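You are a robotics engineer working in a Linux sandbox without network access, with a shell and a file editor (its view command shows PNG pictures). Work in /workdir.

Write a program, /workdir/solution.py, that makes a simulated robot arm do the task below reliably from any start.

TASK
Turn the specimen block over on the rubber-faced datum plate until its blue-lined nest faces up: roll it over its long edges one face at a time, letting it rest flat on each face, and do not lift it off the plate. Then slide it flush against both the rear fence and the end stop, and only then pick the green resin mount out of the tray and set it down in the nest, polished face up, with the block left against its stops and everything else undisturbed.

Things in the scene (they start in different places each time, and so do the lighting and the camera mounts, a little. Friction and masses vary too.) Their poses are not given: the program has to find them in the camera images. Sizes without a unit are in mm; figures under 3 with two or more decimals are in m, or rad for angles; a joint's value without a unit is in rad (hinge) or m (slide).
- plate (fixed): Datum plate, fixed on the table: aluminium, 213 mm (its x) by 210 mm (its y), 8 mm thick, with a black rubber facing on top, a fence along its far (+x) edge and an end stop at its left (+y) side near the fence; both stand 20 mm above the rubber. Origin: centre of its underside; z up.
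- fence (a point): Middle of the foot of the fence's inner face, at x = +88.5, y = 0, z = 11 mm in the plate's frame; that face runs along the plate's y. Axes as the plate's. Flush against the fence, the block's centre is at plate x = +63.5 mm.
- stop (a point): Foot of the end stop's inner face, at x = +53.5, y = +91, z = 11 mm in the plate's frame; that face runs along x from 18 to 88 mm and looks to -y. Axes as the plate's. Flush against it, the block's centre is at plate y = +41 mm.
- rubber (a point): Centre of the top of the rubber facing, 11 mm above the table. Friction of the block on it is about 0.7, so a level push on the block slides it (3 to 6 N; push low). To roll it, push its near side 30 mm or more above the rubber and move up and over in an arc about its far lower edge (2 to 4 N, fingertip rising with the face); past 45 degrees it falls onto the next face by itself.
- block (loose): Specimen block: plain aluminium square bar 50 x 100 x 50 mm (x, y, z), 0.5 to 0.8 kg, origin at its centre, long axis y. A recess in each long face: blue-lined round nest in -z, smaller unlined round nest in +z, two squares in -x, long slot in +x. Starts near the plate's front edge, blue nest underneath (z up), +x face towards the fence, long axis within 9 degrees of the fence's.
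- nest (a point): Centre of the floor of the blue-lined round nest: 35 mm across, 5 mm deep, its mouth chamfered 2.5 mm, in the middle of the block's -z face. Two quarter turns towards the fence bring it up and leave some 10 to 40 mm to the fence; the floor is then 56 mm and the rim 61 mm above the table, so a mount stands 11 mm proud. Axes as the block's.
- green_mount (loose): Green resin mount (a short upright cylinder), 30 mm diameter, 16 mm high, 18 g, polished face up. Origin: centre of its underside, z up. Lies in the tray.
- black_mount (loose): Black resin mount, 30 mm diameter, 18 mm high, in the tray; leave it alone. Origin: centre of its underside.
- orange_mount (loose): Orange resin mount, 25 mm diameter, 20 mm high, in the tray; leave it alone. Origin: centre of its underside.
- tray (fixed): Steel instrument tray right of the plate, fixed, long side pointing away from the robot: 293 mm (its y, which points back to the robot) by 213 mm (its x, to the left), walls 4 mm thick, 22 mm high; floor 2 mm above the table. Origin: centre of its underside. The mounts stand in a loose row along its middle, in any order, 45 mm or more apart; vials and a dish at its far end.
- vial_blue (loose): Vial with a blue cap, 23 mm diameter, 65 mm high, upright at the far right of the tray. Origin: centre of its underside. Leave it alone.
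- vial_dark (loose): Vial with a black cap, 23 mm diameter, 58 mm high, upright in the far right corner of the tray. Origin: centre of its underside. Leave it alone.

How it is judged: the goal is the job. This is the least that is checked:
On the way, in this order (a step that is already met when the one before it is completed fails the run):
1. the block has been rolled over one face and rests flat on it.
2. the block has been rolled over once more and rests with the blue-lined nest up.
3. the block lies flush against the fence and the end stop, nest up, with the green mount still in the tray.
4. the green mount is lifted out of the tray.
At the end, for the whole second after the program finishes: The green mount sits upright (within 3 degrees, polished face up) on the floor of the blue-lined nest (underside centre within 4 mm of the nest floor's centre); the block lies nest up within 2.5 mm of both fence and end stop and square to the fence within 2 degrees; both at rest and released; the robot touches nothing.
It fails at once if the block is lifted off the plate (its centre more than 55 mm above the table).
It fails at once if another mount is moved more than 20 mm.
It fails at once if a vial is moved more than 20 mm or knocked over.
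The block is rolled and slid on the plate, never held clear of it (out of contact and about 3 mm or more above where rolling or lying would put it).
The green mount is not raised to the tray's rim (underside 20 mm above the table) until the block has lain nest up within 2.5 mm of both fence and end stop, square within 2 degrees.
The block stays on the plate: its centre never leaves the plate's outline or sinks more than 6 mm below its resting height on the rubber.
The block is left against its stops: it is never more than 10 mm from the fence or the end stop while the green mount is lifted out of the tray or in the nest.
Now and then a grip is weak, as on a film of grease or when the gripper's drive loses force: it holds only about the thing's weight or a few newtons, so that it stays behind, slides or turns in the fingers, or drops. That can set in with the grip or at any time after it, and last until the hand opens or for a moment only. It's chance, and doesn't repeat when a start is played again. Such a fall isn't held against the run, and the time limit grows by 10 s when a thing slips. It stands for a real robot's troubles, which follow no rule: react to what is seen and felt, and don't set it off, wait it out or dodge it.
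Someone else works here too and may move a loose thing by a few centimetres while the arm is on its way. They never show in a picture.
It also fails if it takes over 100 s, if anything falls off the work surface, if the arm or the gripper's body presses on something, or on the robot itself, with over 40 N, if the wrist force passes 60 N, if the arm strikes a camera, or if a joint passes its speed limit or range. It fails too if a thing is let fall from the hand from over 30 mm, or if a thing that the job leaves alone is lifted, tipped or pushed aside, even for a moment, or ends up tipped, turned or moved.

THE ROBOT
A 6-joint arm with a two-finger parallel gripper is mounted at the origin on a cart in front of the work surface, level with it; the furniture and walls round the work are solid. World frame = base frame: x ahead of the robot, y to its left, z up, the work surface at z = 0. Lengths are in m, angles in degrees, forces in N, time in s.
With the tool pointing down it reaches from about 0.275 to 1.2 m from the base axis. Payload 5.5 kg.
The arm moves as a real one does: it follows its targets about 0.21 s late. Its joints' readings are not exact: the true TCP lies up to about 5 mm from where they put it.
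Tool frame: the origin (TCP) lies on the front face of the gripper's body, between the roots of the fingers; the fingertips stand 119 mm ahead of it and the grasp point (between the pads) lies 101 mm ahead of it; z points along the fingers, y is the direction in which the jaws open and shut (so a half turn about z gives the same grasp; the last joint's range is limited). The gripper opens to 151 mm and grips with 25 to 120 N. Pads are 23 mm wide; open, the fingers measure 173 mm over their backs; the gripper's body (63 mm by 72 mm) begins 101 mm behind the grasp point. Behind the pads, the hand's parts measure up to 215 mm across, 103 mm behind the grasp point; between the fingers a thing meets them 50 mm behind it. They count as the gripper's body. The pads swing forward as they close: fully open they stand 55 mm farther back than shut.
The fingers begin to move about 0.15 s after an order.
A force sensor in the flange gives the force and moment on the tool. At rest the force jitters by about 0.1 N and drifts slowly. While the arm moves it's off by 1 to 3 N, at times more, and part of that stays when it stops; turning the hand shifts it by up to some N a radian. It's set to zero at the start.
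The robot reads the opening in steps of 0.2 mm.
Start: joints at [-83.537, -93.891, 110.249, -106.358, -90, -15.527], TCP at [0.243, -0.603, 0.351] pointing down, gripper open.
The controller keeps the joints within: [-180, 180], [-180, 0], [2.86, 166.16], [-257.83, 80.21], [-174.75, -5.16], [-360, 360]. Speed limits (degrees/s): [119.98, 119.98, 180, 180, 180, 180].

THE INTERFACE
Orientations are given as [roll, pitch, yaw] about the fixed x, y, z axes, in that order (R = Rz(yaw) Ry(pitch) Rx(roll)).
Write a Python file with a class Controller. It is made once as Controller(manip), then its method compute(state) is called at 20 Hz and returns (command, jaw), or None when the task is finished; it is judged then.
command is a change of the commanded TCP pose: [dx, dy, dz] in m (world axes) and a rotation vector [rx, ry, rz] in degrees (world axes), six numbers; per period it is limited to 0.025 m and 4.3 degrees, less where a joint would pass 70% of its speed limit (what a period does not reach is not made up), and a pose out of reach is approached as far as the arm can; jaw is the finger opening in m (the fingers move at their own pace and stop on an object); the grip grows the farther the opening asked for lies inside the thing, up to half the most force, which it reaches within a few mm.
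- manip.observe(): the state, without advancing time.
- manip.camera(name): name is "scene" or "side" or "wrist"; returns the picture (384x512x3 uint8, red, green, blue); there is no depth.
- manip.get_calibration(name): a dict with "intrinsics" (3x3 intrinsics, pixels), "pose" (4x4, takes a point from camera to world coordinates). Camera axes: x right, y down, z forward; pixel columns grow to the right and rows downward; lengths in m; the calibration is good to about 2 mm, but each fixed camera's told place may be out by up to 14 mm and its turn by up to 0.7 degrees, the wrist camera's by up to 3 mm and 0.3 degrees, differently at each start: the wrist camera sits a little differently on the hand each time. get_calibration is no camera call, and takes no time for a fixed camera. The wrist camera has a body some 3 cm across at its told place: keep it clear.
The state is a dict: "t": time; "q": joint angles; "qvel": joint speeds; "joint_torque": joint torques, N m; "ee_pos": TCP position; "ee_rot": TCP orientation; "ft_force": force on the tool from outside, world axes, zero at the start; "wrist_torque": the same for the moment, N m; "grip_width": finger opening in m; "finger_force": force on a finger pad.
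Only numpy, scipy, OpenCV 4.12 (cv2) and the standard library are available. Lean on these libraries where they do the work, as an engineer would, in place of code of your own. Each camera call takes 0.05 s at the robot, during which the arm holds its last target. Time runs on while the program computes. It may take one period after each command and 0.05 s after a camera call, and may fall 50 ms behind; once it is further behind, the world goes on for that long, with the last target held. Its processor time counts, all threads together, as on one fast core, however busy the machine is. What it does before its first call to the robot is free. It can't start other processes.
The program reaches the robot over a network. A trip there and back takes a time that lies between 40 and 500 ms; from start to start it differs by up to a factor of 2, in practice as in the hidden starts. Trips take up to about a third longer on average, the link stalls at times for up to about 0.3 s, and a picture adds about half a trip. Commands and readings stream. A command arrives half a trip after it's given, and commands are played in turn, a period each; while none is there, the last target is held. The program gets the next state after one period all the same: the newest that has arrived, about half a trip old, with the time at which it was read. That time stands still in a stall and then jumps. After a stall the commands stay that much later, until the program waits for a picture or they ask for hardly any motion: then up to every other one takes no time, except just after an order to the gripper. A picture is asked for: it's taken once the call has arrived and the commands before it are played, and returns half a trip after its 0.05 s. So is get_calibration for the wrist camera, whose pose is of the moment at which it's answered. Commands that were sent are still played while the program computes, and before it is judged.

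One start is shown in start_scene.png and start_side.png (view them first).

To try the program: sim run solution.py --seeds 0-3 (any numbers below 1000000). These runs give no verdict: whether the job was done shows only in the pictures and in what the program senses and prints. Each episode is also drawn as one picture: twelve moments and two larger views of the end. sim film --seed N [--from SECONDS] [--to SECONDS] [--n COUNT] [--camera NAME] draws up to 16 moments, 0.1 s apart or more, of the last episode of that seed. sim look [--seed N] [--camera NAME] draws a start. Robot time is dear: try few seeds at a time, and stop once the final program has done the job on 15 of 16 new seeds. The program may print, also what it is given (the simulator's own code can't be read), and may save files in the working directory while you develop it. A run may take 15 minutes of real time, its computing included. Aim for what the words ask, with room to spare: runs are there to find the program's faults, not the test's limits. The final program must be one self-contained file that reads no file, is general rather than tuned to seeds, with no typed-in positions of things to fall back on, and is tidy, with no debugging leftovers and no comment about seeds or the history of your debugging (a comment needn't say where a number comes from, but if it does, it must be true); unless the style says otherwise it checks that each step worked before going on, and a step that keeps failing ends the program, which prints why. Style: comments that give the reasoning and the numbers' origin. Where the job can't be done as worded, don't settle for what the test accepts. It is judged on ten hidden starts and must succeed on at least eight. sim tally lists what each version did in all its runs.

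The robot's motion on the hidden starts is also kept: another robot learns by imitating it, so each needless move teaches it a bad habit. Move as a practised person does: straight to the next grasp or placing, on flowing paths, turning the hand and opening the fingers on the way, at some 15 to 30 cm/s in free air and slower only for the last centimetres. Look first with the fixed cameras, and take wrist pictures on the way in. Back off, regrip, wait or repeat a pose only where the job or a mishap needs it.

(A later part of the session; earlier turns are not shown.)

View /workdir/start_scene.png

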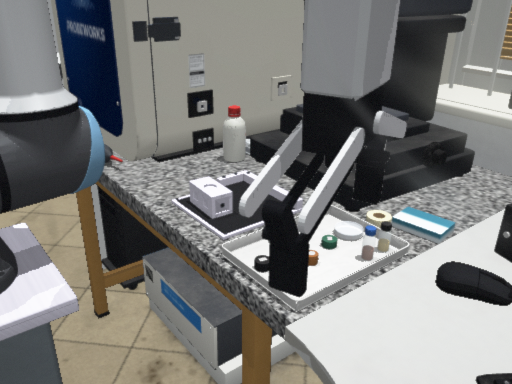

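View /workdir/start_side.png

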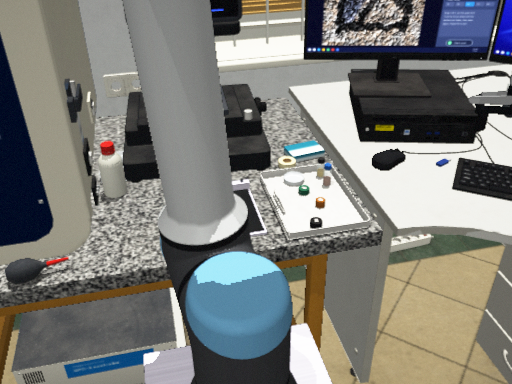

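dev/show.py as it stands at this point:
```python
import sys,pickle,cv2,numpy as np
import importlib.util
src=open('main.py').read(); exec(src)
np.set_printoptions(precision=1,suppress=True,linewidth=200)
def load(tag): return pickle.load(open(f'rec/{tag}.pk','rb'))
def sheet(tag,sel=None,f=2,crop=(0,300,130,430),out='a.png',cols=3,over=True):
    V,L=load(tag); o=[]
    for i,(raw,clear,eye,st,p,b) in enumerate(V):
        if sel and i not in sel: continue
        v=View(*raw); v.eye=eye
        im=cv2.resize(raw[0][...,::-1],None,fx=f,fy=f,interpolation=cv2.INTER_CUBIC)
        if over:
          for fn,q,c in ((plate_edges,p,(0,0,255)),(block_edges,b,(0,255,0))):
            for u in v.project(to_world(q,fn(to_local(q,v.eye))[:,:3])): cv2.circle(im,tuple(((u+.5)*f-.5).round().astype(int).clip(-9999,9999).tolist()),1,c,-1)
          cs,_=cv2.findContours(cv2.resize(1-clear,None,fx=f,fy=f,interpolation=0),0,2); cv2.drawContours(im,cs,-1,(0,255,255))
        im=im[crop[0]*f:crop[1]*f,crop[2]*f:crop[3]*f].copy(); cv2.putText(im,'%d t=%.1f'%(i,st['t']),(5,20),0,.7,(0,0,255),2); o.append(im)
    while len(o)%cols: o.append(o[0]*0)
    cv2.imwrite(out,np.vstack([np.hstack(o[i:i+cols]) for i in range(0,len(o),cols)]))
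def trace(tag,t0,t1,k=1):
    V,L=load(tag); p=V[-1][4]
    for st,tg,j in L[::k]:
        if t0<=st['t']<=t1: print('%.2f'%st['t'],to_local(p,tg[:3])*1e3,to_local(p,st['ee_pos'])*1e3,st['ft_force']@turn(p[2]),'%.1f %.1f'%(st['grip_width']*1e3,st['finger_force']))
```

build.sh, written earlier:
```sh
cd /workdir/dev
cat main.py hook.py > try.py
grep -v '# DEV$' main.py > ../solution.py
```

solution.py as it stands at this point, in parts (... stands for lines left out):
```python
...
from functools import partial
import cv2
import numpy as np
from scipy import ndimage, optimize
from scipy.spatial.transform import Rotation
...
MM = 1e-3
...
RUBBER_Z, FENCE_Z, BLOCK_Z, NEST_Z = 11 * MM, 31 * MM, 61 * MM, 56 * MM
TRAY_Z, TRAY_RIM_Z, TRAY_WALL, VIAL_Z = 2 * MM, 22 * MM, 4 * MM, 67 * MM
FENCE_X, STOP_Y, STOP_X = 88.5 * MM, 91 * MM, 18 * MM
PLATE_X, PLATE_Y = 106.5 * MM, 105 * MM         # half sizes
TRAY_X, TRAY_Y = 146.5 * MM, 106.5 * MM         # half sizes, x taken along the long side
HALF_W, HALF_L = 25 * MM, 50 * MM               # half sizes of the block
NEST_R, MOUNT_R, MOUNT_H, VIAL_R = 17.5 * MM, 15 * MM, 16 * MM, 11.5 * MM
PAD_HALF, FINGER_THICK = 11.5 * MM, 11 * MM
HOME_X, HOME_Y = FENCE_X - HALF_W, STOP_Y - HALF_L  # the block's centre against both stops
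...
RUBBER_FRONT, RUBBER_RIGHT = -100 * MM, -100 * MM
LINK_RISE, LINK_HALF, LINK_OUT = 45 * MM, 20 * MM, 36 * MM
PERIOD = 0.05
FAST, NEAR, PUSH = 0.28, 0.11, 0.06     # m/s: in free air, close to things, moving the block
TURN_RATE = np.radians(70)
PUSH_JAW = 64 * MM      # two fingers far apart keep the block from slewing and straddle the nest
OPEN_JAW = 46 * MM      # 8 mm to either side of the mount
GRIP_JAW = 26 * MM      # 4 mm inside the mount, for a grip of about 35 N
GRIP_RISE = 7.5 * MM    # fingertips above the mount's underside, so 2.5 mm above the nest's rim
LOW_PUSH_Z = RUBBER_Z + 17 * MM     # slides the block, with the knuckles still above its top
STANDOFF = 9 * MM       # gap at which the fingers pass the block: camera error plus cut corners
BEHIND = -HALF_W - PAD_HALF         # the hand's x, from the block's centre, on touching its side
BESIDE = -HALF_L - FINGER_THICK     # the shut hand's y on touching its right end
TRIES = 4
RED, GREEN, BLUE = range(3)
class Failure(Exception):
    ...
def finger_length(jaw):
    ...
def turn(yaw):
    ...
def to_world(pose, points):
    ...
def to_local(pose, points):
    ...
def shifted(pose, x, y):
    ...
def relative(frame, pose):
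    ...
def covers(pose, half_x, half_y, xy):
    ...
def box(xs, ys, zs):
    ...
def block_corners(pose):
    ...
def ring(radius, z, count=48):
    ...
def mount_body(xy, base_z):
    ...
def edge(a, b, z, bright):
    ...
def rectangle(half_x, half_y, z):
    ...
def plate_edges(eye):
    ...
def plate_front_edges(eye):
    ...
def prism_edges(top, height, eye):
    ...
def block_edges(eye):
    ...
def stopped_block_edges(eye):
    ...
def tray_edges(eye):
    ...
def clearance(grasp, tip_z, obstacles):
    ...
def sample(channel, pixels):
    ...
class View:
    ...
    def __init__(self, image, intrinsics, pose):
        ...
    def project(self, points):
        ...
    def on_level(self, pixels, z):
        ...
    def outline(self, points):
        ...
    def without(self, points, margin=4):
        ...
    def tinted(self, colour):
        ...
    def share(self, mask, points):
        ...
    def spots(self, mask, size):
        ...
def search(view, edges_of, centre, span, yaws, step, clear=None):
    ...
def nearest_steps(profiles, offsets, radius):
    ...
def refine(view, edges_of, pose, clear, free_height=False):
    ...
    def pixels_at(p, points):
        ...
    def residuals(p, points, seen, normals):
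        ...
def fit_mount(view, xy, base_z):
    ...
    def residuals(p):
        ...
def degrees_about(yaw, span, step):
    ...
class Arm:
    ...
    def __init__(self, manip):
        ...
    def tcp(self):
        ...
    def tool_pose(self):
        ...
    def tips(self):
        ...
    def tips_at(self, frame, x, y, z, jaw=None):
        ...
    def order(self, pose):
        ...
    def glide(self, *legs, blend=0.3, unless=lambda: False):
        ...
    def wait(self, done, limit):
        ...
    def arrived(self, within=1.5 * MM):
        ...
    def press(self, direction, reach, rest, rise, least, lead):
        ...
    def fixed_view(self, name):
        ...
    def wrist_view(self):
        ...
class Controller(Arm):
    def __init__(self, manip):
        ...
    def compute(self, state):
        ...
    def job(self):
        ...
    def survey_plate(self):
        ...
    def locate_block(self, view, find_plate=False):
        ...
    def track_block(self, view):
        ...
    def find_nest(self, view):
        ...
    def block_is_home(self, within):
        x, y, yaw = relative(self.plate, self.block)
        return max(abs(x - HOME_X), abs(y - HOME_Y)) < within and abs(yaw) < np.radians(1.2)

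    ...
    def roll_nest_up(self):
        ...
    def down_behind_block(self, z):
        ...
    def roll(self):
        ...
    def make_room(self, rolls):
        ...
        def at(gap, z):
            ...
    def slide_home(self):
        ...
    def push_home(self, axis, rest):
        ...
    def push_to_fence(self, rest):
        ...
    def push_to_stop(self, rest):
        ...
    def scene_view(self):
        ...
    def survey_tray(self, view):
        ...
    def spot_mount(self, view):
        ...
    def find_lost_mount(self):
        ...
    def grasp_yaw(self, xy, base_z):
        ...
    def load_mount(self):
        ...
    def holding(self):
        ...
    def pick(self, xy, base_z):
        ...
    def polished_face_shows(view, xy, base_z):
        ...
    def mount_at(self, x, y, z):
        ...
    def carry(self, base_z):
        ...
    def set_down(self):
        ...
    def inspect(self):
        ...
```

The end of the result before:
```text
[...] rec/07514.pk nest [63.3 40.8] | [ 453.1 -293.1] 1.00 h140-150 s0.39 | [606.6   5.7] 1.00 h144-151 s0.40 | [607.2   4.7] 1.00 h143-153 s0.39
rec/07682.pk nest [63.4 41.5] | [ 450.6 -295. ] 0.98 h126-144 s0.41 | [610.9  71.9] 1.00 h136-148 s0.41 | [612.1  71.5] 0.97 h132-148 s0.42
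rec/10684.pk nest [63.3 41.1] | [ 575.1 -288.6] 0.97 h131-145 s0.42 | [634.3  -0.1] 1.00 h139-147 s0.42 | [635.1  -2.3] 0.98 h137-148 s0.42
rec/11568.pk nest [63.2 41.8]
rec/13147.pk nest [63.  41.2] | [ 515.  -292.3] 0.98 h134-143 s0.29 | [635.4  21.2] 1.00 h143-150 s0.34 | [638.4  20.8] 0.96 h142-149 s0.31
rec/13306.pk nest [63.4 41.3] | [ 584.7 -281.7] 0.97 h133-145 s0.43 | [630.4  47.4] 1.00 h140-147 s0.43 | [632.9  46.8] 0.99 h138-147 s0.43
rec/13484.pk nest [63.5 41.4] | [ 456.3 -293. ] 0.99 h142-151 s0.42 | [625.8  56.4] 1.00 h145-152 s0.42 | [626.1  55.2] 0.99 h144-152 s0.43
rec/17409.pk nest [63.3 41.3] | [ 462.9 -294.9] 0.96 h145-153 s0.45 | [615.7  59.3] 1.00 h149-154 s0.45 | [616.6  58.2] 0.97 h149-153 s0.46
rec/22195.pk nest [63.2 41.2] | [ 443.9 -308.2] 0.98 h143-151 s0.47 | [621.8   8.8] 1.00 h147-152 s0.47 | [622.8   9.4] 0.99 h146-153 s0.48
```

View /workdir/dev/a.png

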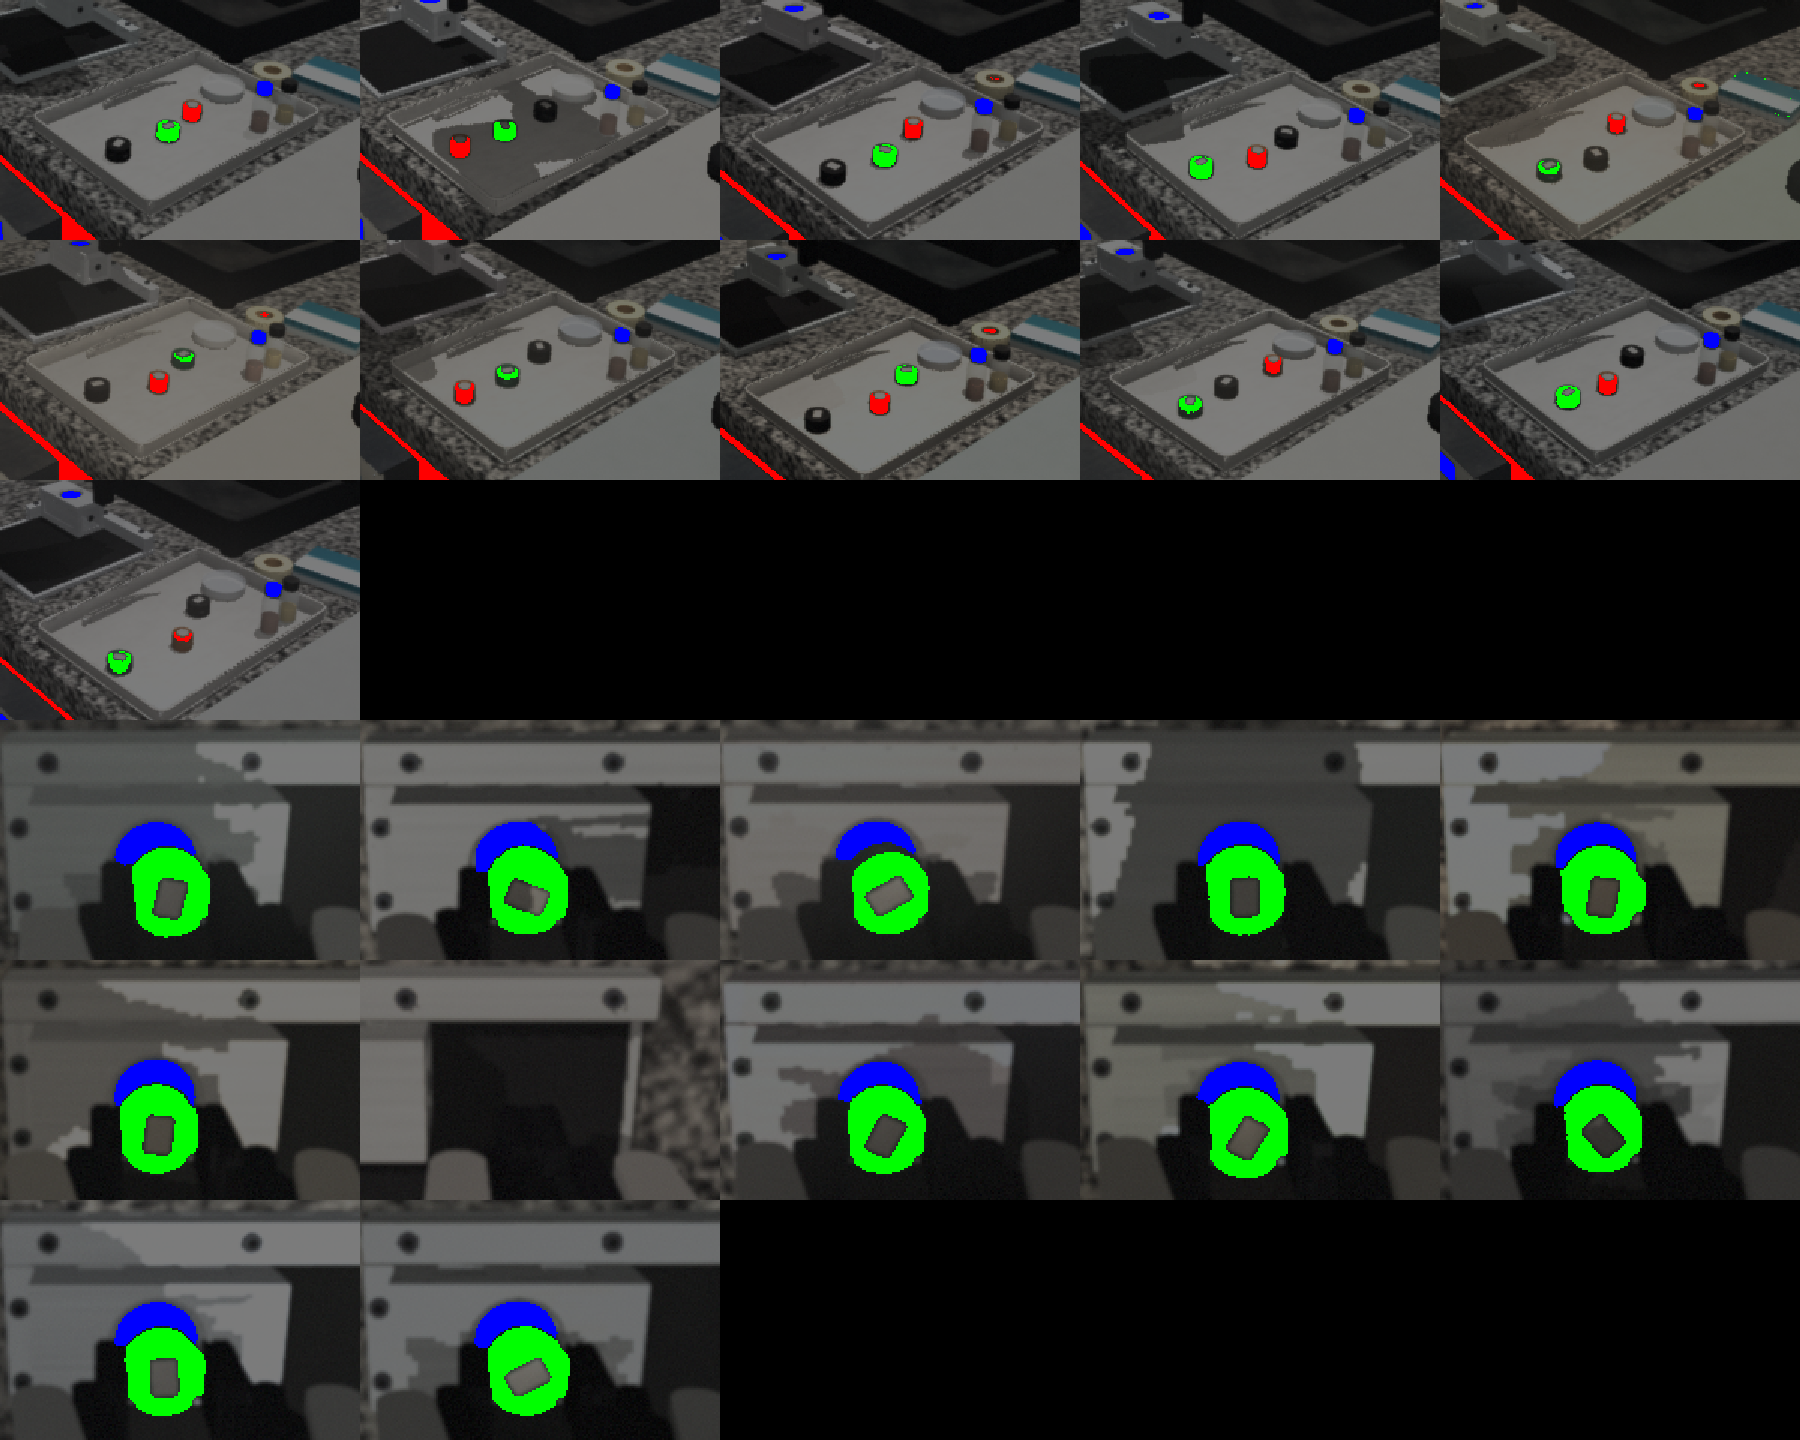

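```bash
cd /workdir/dev; python3 - <<'E'
exec(open('ed.py').read())
rep('''        self.hsv = cv2.cvtColor(cv2.GaussianBlur(rgb, (3, 3), 0), cv2.COLOR_RGB2HSV)
''','''        # Most of any picture is grey and some of it black, which tells the light's tint and the haze.
        smooth, few = cv2.GaussianBlur(rgb, (3, 3), 0), rgb[::4, ::4].reshape(-1, 3) + 1
        tint = np.median(few / few.mean(axis=1, keepdims=True), axis=0)
        haze = np.percentile(few.mean(axis=1), 3)
        self.hsv = cv2.cvtColor(np.maximum(smooth / tint - haze, 0), cv2.COLOR_RGB2HSV)
''')
rep("(10, 40, 0.4), (105, 178, 0.2), (200, 245, 0.33)","(10, 40, 0.4), (110, 182, 0.22), (203, 245, 0.35)")
rep("chroma of 12","chroma of 10"); rep("value > 12","value > 10")
save()
E
python3 t5.py
```

View /workdir/dev/a.png

```text
rec/03209.pk nest [63.3 41.4] | [ 532.9 -303.8] 0.98 h151-156 s0.44 | [632.2  47.6] 0.99 h155-162 s0.57 | [633.   49.8] 1.00 h155-162 s0.48
rec/04641.pk nest [63.3 41.7] | [ 508.8 -291.7] 0.94 h153-157 s0.58 | [613.7   1.2] 1.00 h154-160 s0.62 | [614.6   1.5] 0.96 h154-161 s0.59
rec/05770.pk nest [63.3 41.3] | [ 506.6 -313.7] 0.95 h149-152 s0.36 | [628.4   8.8] 1.00 h154-162 s0.48 | [629.7  11. ] 0.99 h153-158 s0.41
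rec/07514.pk nest [63.3 40.8] | [ 452.9 -293.1] 0.99 h153-159 s0.63 | [606.2   5.6] 1.00 h155-161 s0.68 | [606.9   4.7] 0.99 h155-163 s0.66
rec/07682.pk nest [63.4 41.5] | [ 450.7 -294.8] 0.99 h152-159 s0.61 | [610.4  72. ] 1.00 h156-163 s0.64 | [611.4  71.2] 1.00 h156-162 s0.62
rec/10684.pk nest [63.4 41.1] | [ 575.2 -288.7] 0.99 h153-159 s0.63 | [633.9  -0.2] 1.00 h154-160 s0.68 | [634.8  -2.3] 0.98 h153-161 s0.64
rec/11568.pk nest [63.3 41.9]
rec/13147.pk nest [63.  41.3] | [ 514.9 -292.4] 0.97 h148-153 s0.43 | [635.2  21.1] 1.00 h154-163 s0.51 | [638.   20.7] 0.99 h155-161 s0.45
rec/13306.pk nest [63.4 41.3] | [ 584.8 -281.8] 0.97 h152-157 s0.57 | [630.3  47.3] 1.00 h154-161 s0.60 | [632.8  46.7] 1.00 h154-160 s0.59
rec/13484.pk nest [63.5 41.4] | [ 456.2 -293. ] 0.99 h153-159 s0.61 | [625.5  56.5] 1.00 h154-161 s0.64 | [625.8  55.1] 0.99 h154-162 s0.59
rec/17409.pk nest [63.2 41.1] | [ 462.9 -294.9] 0.97 h152-157 s0.60 | [615.6  59.2] 1.00 h154-160 s0.62 | [616.5  58.1] 0.99 h155-160 s0.60
rec/22195.pk nest [63.2 41.1] | [ 444.  -308.2] 0.99 h151-155 s0.57 | [621.6   8.7] 1.00 h153-158 s0.60 | [622.7   9.3] 0.99 h153-159 s0.58
```

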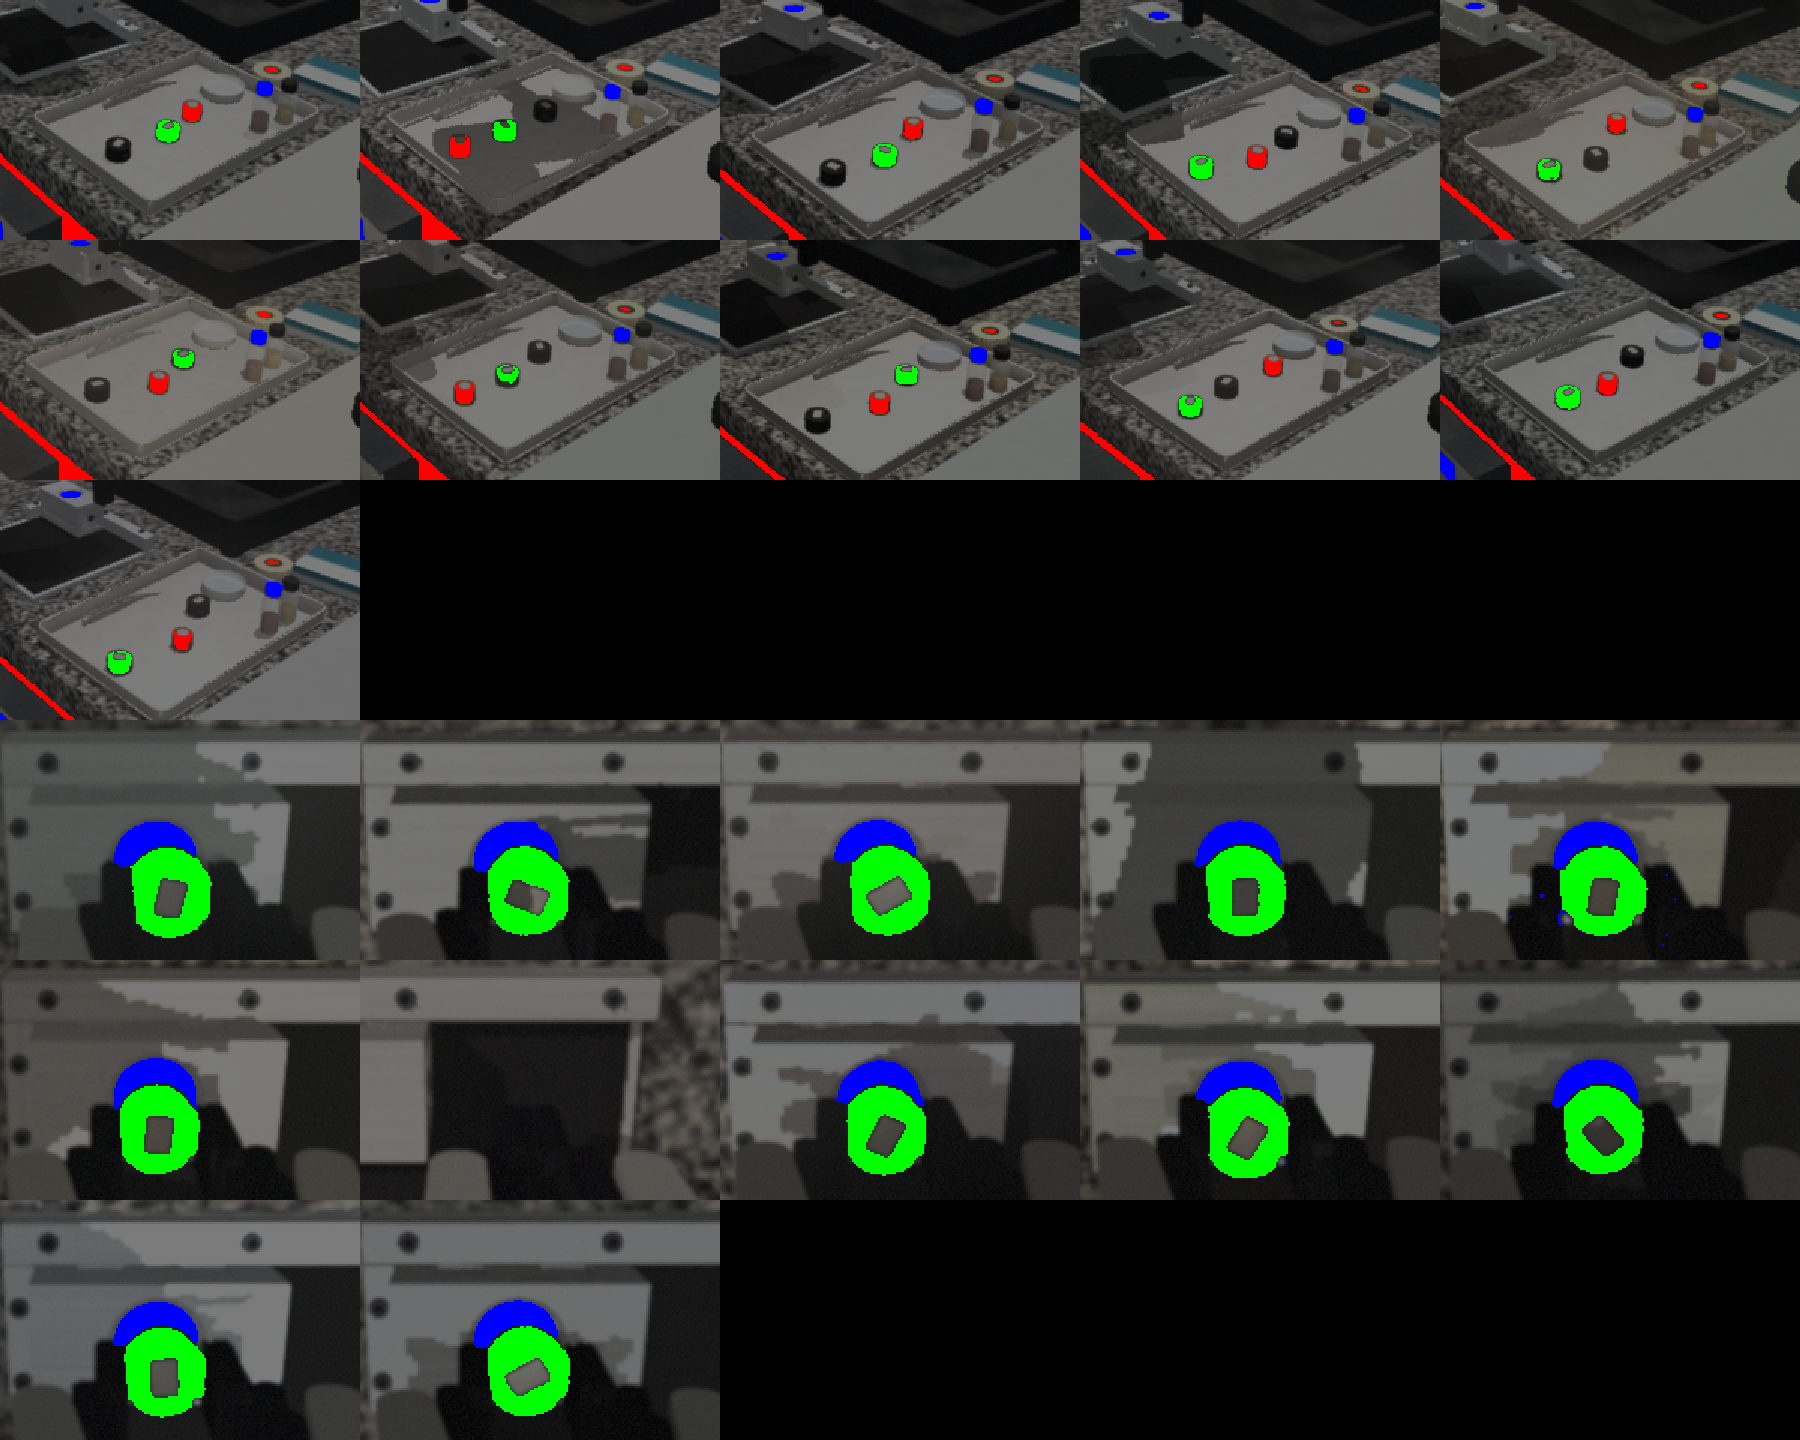

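```bash
cd /workdir/dev; python3 - <<'E'
exec(open('ed.py').read())
rep('''        x, y, yaw = relative(self.plate, self.block)
        return max(abs(x - HOME_X), abs(y - HOME_Y)) < within and abs(yaw) < np.radians(1.2)
''','''        """Whether both gaps are under `within`. The block cannot be inside a stop: that is misreading."""
        x, y, yaw = relative(self.plate, self.block)
        gaps = np.array([HOME_X - x, HOME_Y - y])
        return gaps.max() < within and gaps.min() > -2 * within and abs(yaw) < np.radians(1.2)
''')
save()
E
cat > inj.py <<'E'
_C2 = Controller
class Controller(_C2):
    n = 0; phase = None; fake = None
    def carry(s, z):
        if s.phase is None: s.phase = 'armed'
        return (yield from super().carry(z))
    def make_room(s, rolls):
        global FENCE_X, STOP_Y
        f, t = FENCE_X, STOP_Y
        if s.fake is None:
            s.fake = True
            k = int(_views[0].raw[2][0, 3] * 1e6) % 2
            land = to_local(s.plate, block_corners(shifted(s.block, rolls * 2 * HALF_W, 0))).max(0)
            if ROOM:
                if k: FENCE_X = land[0] + .002
                else: STOP_Y = land[1] - .003
        g = super().make_room(rolls)
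        try: first = next(g)
        except StopIteration as e: return e.value
        finally: FENCE_X, STOP_Y = f, t
        print('MAKE ROOM'); yield first
        return (yield from g)
    def compute(s, st):
        r = super().compute(st)
        if s.phase == 'armed':
            k = int(abs(_views[0].raw[2][0, 3]) * 1e6) % 97
            ydrop = YS[k % len(YS)]
            if st['ee_pos'][1] > ydrop and st['ee_pos'][2] > .135: s.phase = 'drop'; print('DROP at', s.tips())
        if s.phase == 'drop' and r is not None:
            s.n += 1
            if s.n <= 3: return r[0], .033
        return r
E
sh build.sh; (cat try.py; echo "ROOM=1; YS=[-.4,-.26,-.2,-.15,-.1,-.05]"; cat inj.py) > try2.py; cd ..; sim run dev/try2.py --seeds 11,14-18 | grep -v -e ' nest [F[]' -e drawn
```

```text
seed 11: ran (39.68 s, 0.54 s of it while the program computed)
  peaks (forces smoothed over 0.04 s; joint_speed as a share of its limit): {'wrist_N': 22.29, 'joint_speed': 0.34}
  printed:
    survey [ 0.528  -0.032  -0.1047] [ 0.465  -0.011  -0.2094] 0.6608721 0.72806394
    look 3.7 [ 0.543  -0.0154 -0.1046] zb -2.3 blk [-68.5  13.4  -6. ] q 0.98 0.84 0.93
    MAKE ROOM
    look 8.6 [ 0.5428 -0.0162 -0.1051] zb -2.0 blk [-69.5  -0.4  -5.6] q 0.97 0.81 0.98
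    look 11.4 [ 0.5423 -0.016  -0.1044] zb -2.0 blk [-19.9  -5.1  -5.7] q 0.99 0.84 0.87
    look 14.1 [ 0.5435 -0.0162 -0.1048] zb -1.7 blk [ 27.9 -10.   -5.7] q 0.69 0.83 0.85
      pushed 0 True 17.7 2.4
      pushed 1 True 21.1 1.1
    track 22.4 [ 0.5436 -0.0163 -0.1058] blk [63.  40.9 -0.1] q 0.86 0.96
    tray [ 0.5556 -0.2895  0.    ] 0.22 [[39.0, 21.0], [-93.0, 12.0], [66.0, -78.0]]
    mount at (array([ 0.5236, -0.2979]), 0.002)
    mount fit 24.6 [ 0.5218 -0.3025] 0.002 off [ 6.2 -4.6] q 0.98 face True yaw 0.0
    grip 25.9 0.028006000000000003 21.733242945629172 [-2.9225  4.9417 21.2052]
    DROP at [ 0.5349 -0.2577  0.0555]
    carried 27.4 0.026125000000000002 0.0 [ 0.5674 -0.1418  0.0738]
    mount at (array([ 0.5609, -0.1744]), 0.0)
    mount fit 30.1 [ 0.5624 -0.1676] 0.0 off [ 1.5 -1.2] q 0.88 face True yaw -90.0
    grip 31.5 0.028006000000000003 21.892301270272583 [-5.7338  3.5188 20.8839]
    carried 33.9 0.026961000000000002 33.263595923781395 [0.6076 0.0053 0.0842]
    track 34.4 [ 0.5436 -0.0173 -0.1047] blk [63.3 41.  -0.1] q 0.94 1.00
    in hand ahead -1.1 aside -2.2 slid 0.0 q 0.99
    touch True 36.8 z 0.4 [-0.3224  0.04    3.5689]
    track 38.3 [ 0.5434 -0.0174 -0.1049] blk [63.1 40.6 -0. ] q 0.93 1.00
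    final [-0.4 -0.2] 0.056 q 0.98
    Done: the green mount sits in the nest and the block lies against its stops.
    rec 11568
seed 14: ran (37.43 s, 0.56 s of it while the program computed)
  peaks (forces smoothed over 0.04 s; joint_speed as a share of its limit): {'wrist_N': 27.74, 'joint_speed': 0.3}
  printed:
    survey [ 0.572  -0.004   0.1047] [ 0.512  -0.013   0.1571] 0.3771078 0.6233237
    look 3.8 [ 0.5663 -0.0264  0.0954] zb -1.2 blk [-59.8  -3.5   3.7] q 0.98 0.66 0.78
    MAKE ROOM
    look 8.5 [ 0.5658 -0.0266  0.0944] zb -1.2 blk [-68.9  -3.5   3.9] q 0.99 0.66 0.82
    look 11.3 [ 0.5653 -0.027   0.0932] zb -1.0 blk [-18.9   0.    4.1] q 0.99 0.77 0.85
    look 14.0 [ 0.5662 -0.0271  0.0913] zb -0.7 blk [29.6  3.7  4.3] q 0.77 0.76 0.86
      pushed 0 True 17.1 0.9
      pushed 1 True 20.1 -0.2
    track 21.4 [ 0.5658 -0.0267  0.0916] blk [63.  38.2  0. ] q 0.82 0.90
    tray [ 0.548  -0.3043 -0.0349] 0.25 [[26.0, 9.0], [75.0, -78.0]]
    mount at (array([ 0.441 , -0.2873]), 0.002)
    mount fit 23.8 [ 0.4447 -0.28  ] 0.002 off [11.7  7.1] q 0.98 face True yaw 0.0
    grip 25.1 0.028006000000000003 21.576187462778762 [-4.0884  5.1858 21.0149]
    DROP at [ 0.5245 -0.1492  0.0706]
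    carried 26.9 0.026125000000000002 0.0 [ 0.5843 -0.0492  0.0831]
    mount at (array([ 0.5853, -0.075 ]), 0.011)
    mount fit 28.9 [ 0.5757 -0.0714] 0.011 off [-2.   6.1] q 0.99 face True yaw 20.0
    grip 30.2 0.028006000000000003 21.795318613294512 [-5.7639  1.1866 20.46  ]
    carried 31.7 0.026961000000000002 33.281100913882256 [0.6184 0.0073 0.0842]
    track 32.1 [ 0.5664 -0.0275  0.0925] blk [63.4 40.   0.3] q 0.98 0.93
    in hand ahead -0.6 aside -1.7 slid 0.0 q 1.00
    touch True 34.6 z 0.4 [-2.5719  0.207   5.8955]
    track 36.0 [ 0.5658 -0.0277  0.0926] blk [63.4 40.   0.3] q 0.96 0.97
    final [-0.   0.5] 0.056 q 0.99
    Done: the green mount sits in the nest and the block lies against its stops.
    rec 05889
seed 15: ran (34.15 s, 0.57 s of it while the program computed)
  peaks (forces smoothed over 0.04 s; joint_speed as a share of its limit): {'wrist_N': 31.11, 'joint_speed': 0.31}
  printed:
    survey [ 0.568   0.004  -0.1047] [ 0.505  -0.008  -0.1571] 0.54756564 0.7602099
    look 4.0 [ 0.5628  0.0157 -0.1023] zb -0.4 blk [-60.4 -18.4  -2.4] q 0.98 0.77 0.51
    MAKE ROOM
    look 8.8 [ 0.5626  0.0153 -0.1026] zb -0.4 blk [-68.6 -18.1  -2.6] q 0.98 0.79 0.76
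    look 11.7 [ 0.5622  0.0153 -0.1033] zb -0.0 blk [-17.6 -20.5  -2.6] q 0.98 0.82 0.83
    look 14.6 [ 0.5633  0.0151 -0.1039] zb 0.4 blk [ 31.4 -23.   -2.8] q 0.70 0.83 0.80
      pushed 0 True 17.8 -0.2
      pushed 1 True 21.1 -3.2
    track 22.4 [ 0.5629  0.0155 -0.1043] blk [63.2 40.   0.1] q 0.86 0.92
    tray [ 0.5454 -0.2918  0.    ] 0.40 [[-110.0, 9.0], [138.0, -21.0], [-29.0, -15.0], [68.0, -71.0]]
    mount at (array([ 0.5693, -0.2877]), 0.002)
    mount fit 24.8 [ 0.5756 -0.2839] 0.002 off [14.3  3.7] q 0.96 face True yaw 0.0
    grip 26.3 0.027588 28.192558251321316 [-9.8819  4.7126 19.3091]
    DROP at [ 0.6158 -0.0423  0.0822]
    carried 28.4 0.032813 0.0 [0.6265 0.026  0.0847]
    mount at (array([0.6267, 0.0512]), 0.056)
    mount fit 30.3 [0.6274 0.0504] 0.056 off [ 8.6 -0.8] q 0.00 face False yaw 0.0
    mount fit 31.1 [0.6279 0.0504] 0.056 off [ 8.5 -0.1] q 0.00 face False yaw 0.0
    mount fit 31.9 [0.6276 0.0504] 0.056 off [7.7 0.1] q 0.00 face False yaw 0.0
    mount fit 32.7 [0.6274 0.0505] 0.056 off [7.9 0. ] q 0.00 face False yaw 0.0
    Stopped: the green mount does not stand upright, polished face up.
    rec 18653
seed 16: ran (39.47 s, 0.51 s of it while the program computed)
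  peaks (forces smoothed over 0.04 s; joint_speed as a share of its limit): {'wrist_N': 20.62, 'joint_speed': 0.29}
  printed:
    survey [ 0.564  -0.024  -0.0524] [ 0.504  -0.045   0.0524] 0.47813907 0.7008984
    look 3.9 [ 0.5576 -0.0197 -0.0283] zb -0.2 blk [-60.3 -24.    5.7] q 0.98 0.75 0.79
    MAKE ROOM
    look 8.7 [ 0.5574 -0.0201 -0.0293] zb -0.1 blk [-69.8 -25.3   5.6] q 1.00 0.78 0.87
    look 11.6 [ 0.5568 -0.0203 -0.0291] zb 0.1 blk [-19.6 -19.6   5.5] q 0.97 0.82 0.84
    look 14.5 [ 0.5577 -0.0205 -0.0298] zb 0.6 blk [ 29.2 -15.4   5.3] q 0.71 0.82 0.85
      pushed 0 True 18.0 1.6
      pushed 1 True 21.4 -0.7
    track 22.8 [ 0.5573 -0.0202 -0.0307] blk [63.6 40.8  0.1] q 0.85 0.93
    tray [ 0.5391 -0.2948  0.    ] 0.31 [[-28.0, -5.0], [128.0, -23.0], [36.0, 24.0], [64.0, -73.0]]
    mount at (array([ 0.4353, -0.2954]), 0.002)
    mount fit 25.4 [ 0.4385 -0.2951] 0.002 off [11.3  0.3] q 0.91 face True yaw 0.0
    grip 26.8 0.028006000000000003 21.563320934074 [-1.2116  6.5089 20.5791]
    carried 27.4 0.026125000000000002 0.0 [ 0.4387 -0.2948  0.0213]
    mount at (array([ 0.4333, -0.2957]), 0.002)
    mount fit 29.6 [ 0.4383 -0.2956] 0.002 off [13.   0.1] q 0.96 face True yaw 0.0
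    grip 31.0 0.028006000000000003 21.551306628389284 [-1.3388  5.8174 20.3923]
    DROP at [ 0.5579 -0.0927  0.0794]
    carried 33.2 0.026125000000000002 0.0 [ 0.6107 -0.001   0.0842]
    mount at (array([ 0.5318, -0.0229]), 0.011)
    mount fit 35.3 [ 0.5368 -0.0213] 0.011 off [13.   1.6] q 0.45 face False yaw 0.0
    mount fit 36.3 [ 0.5371 -0.0212] 0.011 off [8.2 0.1] q 0.49 face False yaw 0.0
    mount fit 37.2 [ 0.5367 -0.0212] 0.011 off [7.7 0. ] q 0.48 face False yaw 0.0
    mount fit 38.1 [ 0.5367 -0.0214] 0.011 off [ 7.9 -0.3] q 0.44 face False yaw 0.0
    Stopped: the green mount does not stand upright, polished face up.
    rec 01531
seed 17: ran (41.15 s, 0.47 s of it while the program computed)
  peaks (forces smoothed over 0.04 s; joint_speed as a share of its limit): {'wrist_N': 28.65, 'joint_speed': 0.34}
  printed:
    survey [ 0.572 -0.032  0.   ] [ 0.506 -0.038  0.   ] 0.37990564 0.6828784
    look 3.9 [ 0.5695 -0.0432 -0.0266] zb 0.1 blk [-67.7  -8.5   1.7] q 0.98 0.78 0.81
    MAKE ROOM
    look 8.6 [ 0.5694 -0.0433 -0.027 ] zb -0.1 blk [-67.7 -21.2   1.5] q 0.98 0.80 0.78
    look 11.5 [ 0.5687 -0.0433 -0.027 ] zb 0.1 blk [-15.7 -19.9   1.4] q 1.00 0.84 0.88
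    look 14.4 [ 0.5698 -0.0434 -0.027 ] zb 0.5 blk [ 34.7 -18.8   1.3] q 0.71 0.84 0.82
      pushed 0 True 17.1 -2.2
      pushed 1 True 20.6 -0.5
    track 22.0 [ 0.5694 -0.0431 -0.0271] blk [63.4 40.8 -0.2] q 0.91 0.95
    tray [ 0.5622 -0.3018  0.    ] 0.43 [[31.0, -1.0], [-38.0, -10.0], [70.0, -69.0]]
    mount at (array([ 0.4487, -0.3064]), 0.002)
    mount fit 24.5 [ 0.4466 -0.3049] 0.002 off [5.9 1.5] q 0.99 face True yaw 0.0
    grip 25.9 0.028006000000000003 21.5369014441967 [-6.3402  1.3258 19.5961]
    DROP at [ 0.4784 -0.2553  0.0572]
    carried 27.5 0.026125000000000002 0.0 [ 0.5503 -0.1401  0.0754]
    mount at (array([ 0.537 , -0.1876]), 0.0)
    mount fit 31.0 [ 0.5364 -0.1806] 0.0 off [-0.6 -1. ] q 0.73 face True yaw -90.0
    grip 32.5 0.028006000000000003 21.842104655806907 [-3.3529  3.3865 21.2684]
    carried 35.0 0.026961000000000002 33.26255522668362 [ 0.6241 -0.022   0.0843]
    track 35.5 [ 0.5697 -0.0443 -0.0257] blk [63.5 40.7 -0.2] q 0.97 1.00
    in hand ahead -0.6 aside -0.6 slid 0.0 q 1.00
    touch True 38.1 z 0.5 [0.2646 0.4059 2.6047]
    track 39.8 [ 0.5694 -0.0445 -0.0259] blk [63.5 40.6 -0.2] q 0.93 0.92
    final [ 0.  -0.1] 0.056 q 0.98
    Done: the green mount sits in the nest and the block lies against its stops.
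    rec 14702
seed 18: stopped at 32.13 s: the force at the wrist passed 60 N (32.13 s, 0.47 s of it while the program computed)
  peaks (forces smoothed over 0.04 s; joint_speed as a share of its limit): {'wrist_N': 64.74, 'joint_speed': 0.39}
  printed:
    survey [ 0.564  -0.004  -0.1047] [ 0.51   -0.001  -0.1047] 0.5218929 0.73974526
    look 4.1 [ 0.5525  0.0036 -0.0945] zb 0.1 blk [-54.   -2.3   0.9] q 0.98 0.69 0.84
    MAKE ROOM
    look 8.8 [ 0.5522  0.0031 -0.0951] zb 0.3 blk [-63.6  -1.3   0.6] q 0.98 0.75 0.83
    look 11.5 [ 0.5514  0.0032 -0.0935] zb 0.3 blk [-13.   -2.    0.3] q 0.99 0.80 0.84
    look 14.3 [ 0.5525  0.0031 -0.095 ] zb 0.9 blk [35.7 -1.5 -0. ] q 0.92 0.80 0.85
      pushed 0 True 17.5 1.5
      pushed 1 True 20.6 0.2
    track 21.9 [ 0.5522  0.0037 -0.0942] blk [63.7 40.3 -0.1] q 0.84 0.96
    tray [ 0.5453 -0.2999  0.    ] 0.33 [[-109.0, 18.0], [-37.0, -6.0], [70.0, -78.0]]
    mount at (array([ 0.5808, -0.3002]), 0.002)
    mount fit 24.2 [ 0.5805 -0.3019] 0.002 off [ 7.5 -3. ] q 0.99 face True yaw -10.0
    grip 25.6 0.026961000000000002 33.711737617850304 [-5.3855  1.7532 12.8157]
    DROP at [ 0.6    -0.138   0.0727]
    carried 27.4 0.026334 0.0 [ 0.6124 -0.0264  0.0835]
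    mount at (array([ 0.6103, -0.0498]), 0.011)
    mount fit 29.8 [ 0.6112 -0.0465] 0.011 off [ 4.9 -3.6] q 0.99 face True yaw -60.0
6 run
```

```bash
cd /workdir/dev; python3 -c "
from show import *
o=[]
for t,i in (('18653',-1),('01531',-1),('14702',-3),('11568',-3)):
  V,L=load(t); o.append(cv2.resize(V[i][0][0][70:270,160:385,::-1],None,fx=2,fy=2,interpolation=cv2.INTER_CUBIC))
cv2.imwrite('a.png',np.hstack(o))
V,L=load('01531'); trace('01531',26.7,27.6)
"; cd ..; sim film --seed 18 --from 29.5 --to 32.1 --n 6 --camera wrist;  sim film --seed 18 --from 30.5 --to 32.1 --n 4 --camera scene
```

View /workdir/dev/a.png

```text
26.73 [-110.2 -278.5  127.1] [-110.2 -278.5  127.3] [ 2.8  2.6 -0.1] 43.5 0.0
26.78 [-110.2 -278.5  127.1] [-110.2 -278.5  127.2] [2.7 2.6 0.4] 35.7 0.0
26.83 [-110.2 -278.5  127.2] [-110.2 -278.5  127.2] [-1.4  6.5 20.6] 28.0 21.6
26.88 [-110.2 -278.5  127.7] [-110.2 -278.6  127.4] [-2.6  9.  17.5] 27.0 33.8
26.93 [-110.2 -278.5  128.9] [-110.2 -278.6  127.4] [-2.9  8.2 16.1] 27.0 33.9
26.98 [-110.2 -278.5  131.2] [-110.2 -278.5  127.4] [-2.8  8.2 16.3] 27.0 33.9
27.03 [-110.2 -278.5  134.8] [-110.1 -278.6  127.4] [2.4 3.1 3.3] 27.0 33.2
27.08 [-110.2 -278.4  139.6] [-110.1 -278.6  127.3] [2.9 2.6 3.3] 27.0 33.3
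27.13 [-110.1 -278.2  145.4] [-110.2 -278.5  127.3] [3.2 2.3 0.1] 29.3 6.1
27.18 [-109.5 -277.2  151.6] [-110.3 -278.4  127.5] [ 3.1  2.  -0.1] 29.9 1.0
27.23 [-108.3 -274.9  157.6] [-110.3 -278.4  128.3] [ 2.7  1.8 -0.3] 29.9 0.8
27.28 [-106.  -270.7  162.9] [-110.3 -278.4  129.7] [ 2.5  2.4 -0.9] 29.9 0.7
27.33 [-102.5 -264.3  167.2] [-110.3 -278.4  132. ] [ 2.3  2.7 -0.6] 29.9 0.6
27.38 [ -97.9 -255.8  170.5] [-110.3 -278.3  135.2] [ 2.   2.4 -0.4] 29.3 0.0
27.43 [ -97.9 -255.8  170.5] [-110.1 -278.1  139.3] [ 2.6  1.9 -0.8] 26.1 0.0
27.48 [ -97.9 -255.8  170.5] [-109.7 -277.5  144. ] [ 2.6  1.8 -1. ] 25.9 0.0
27.53 [ -97.9 -255.8  170.5] [-108.8 -276.1  149.2] [ 2.5  1.7 -0.3] 25.9 0.0
27.58 [ -97.9 -255.8  170.5] [-107.3 -273.5  154.3] [2.1 1.2 0.4] 25.9 0.0
picture: /workdir/pics/part_0_18.png
picture: /workdir/pics/part_1_18.png
```

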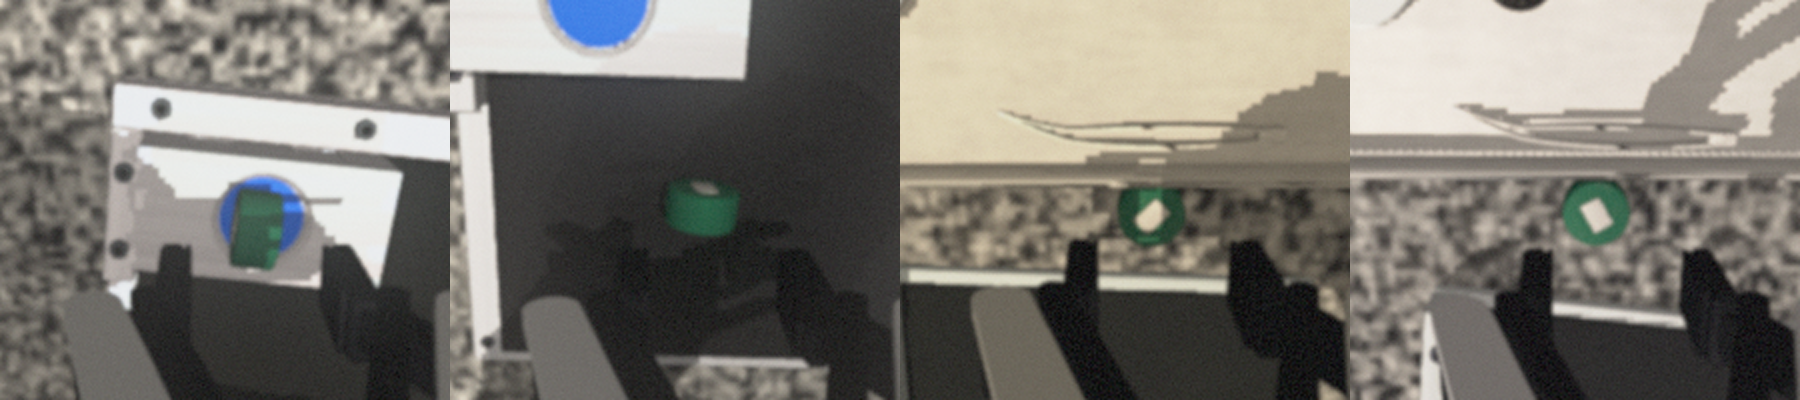

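View /workdir/pics/part_0_18.png

View /workdir/pics/part_1_18.png

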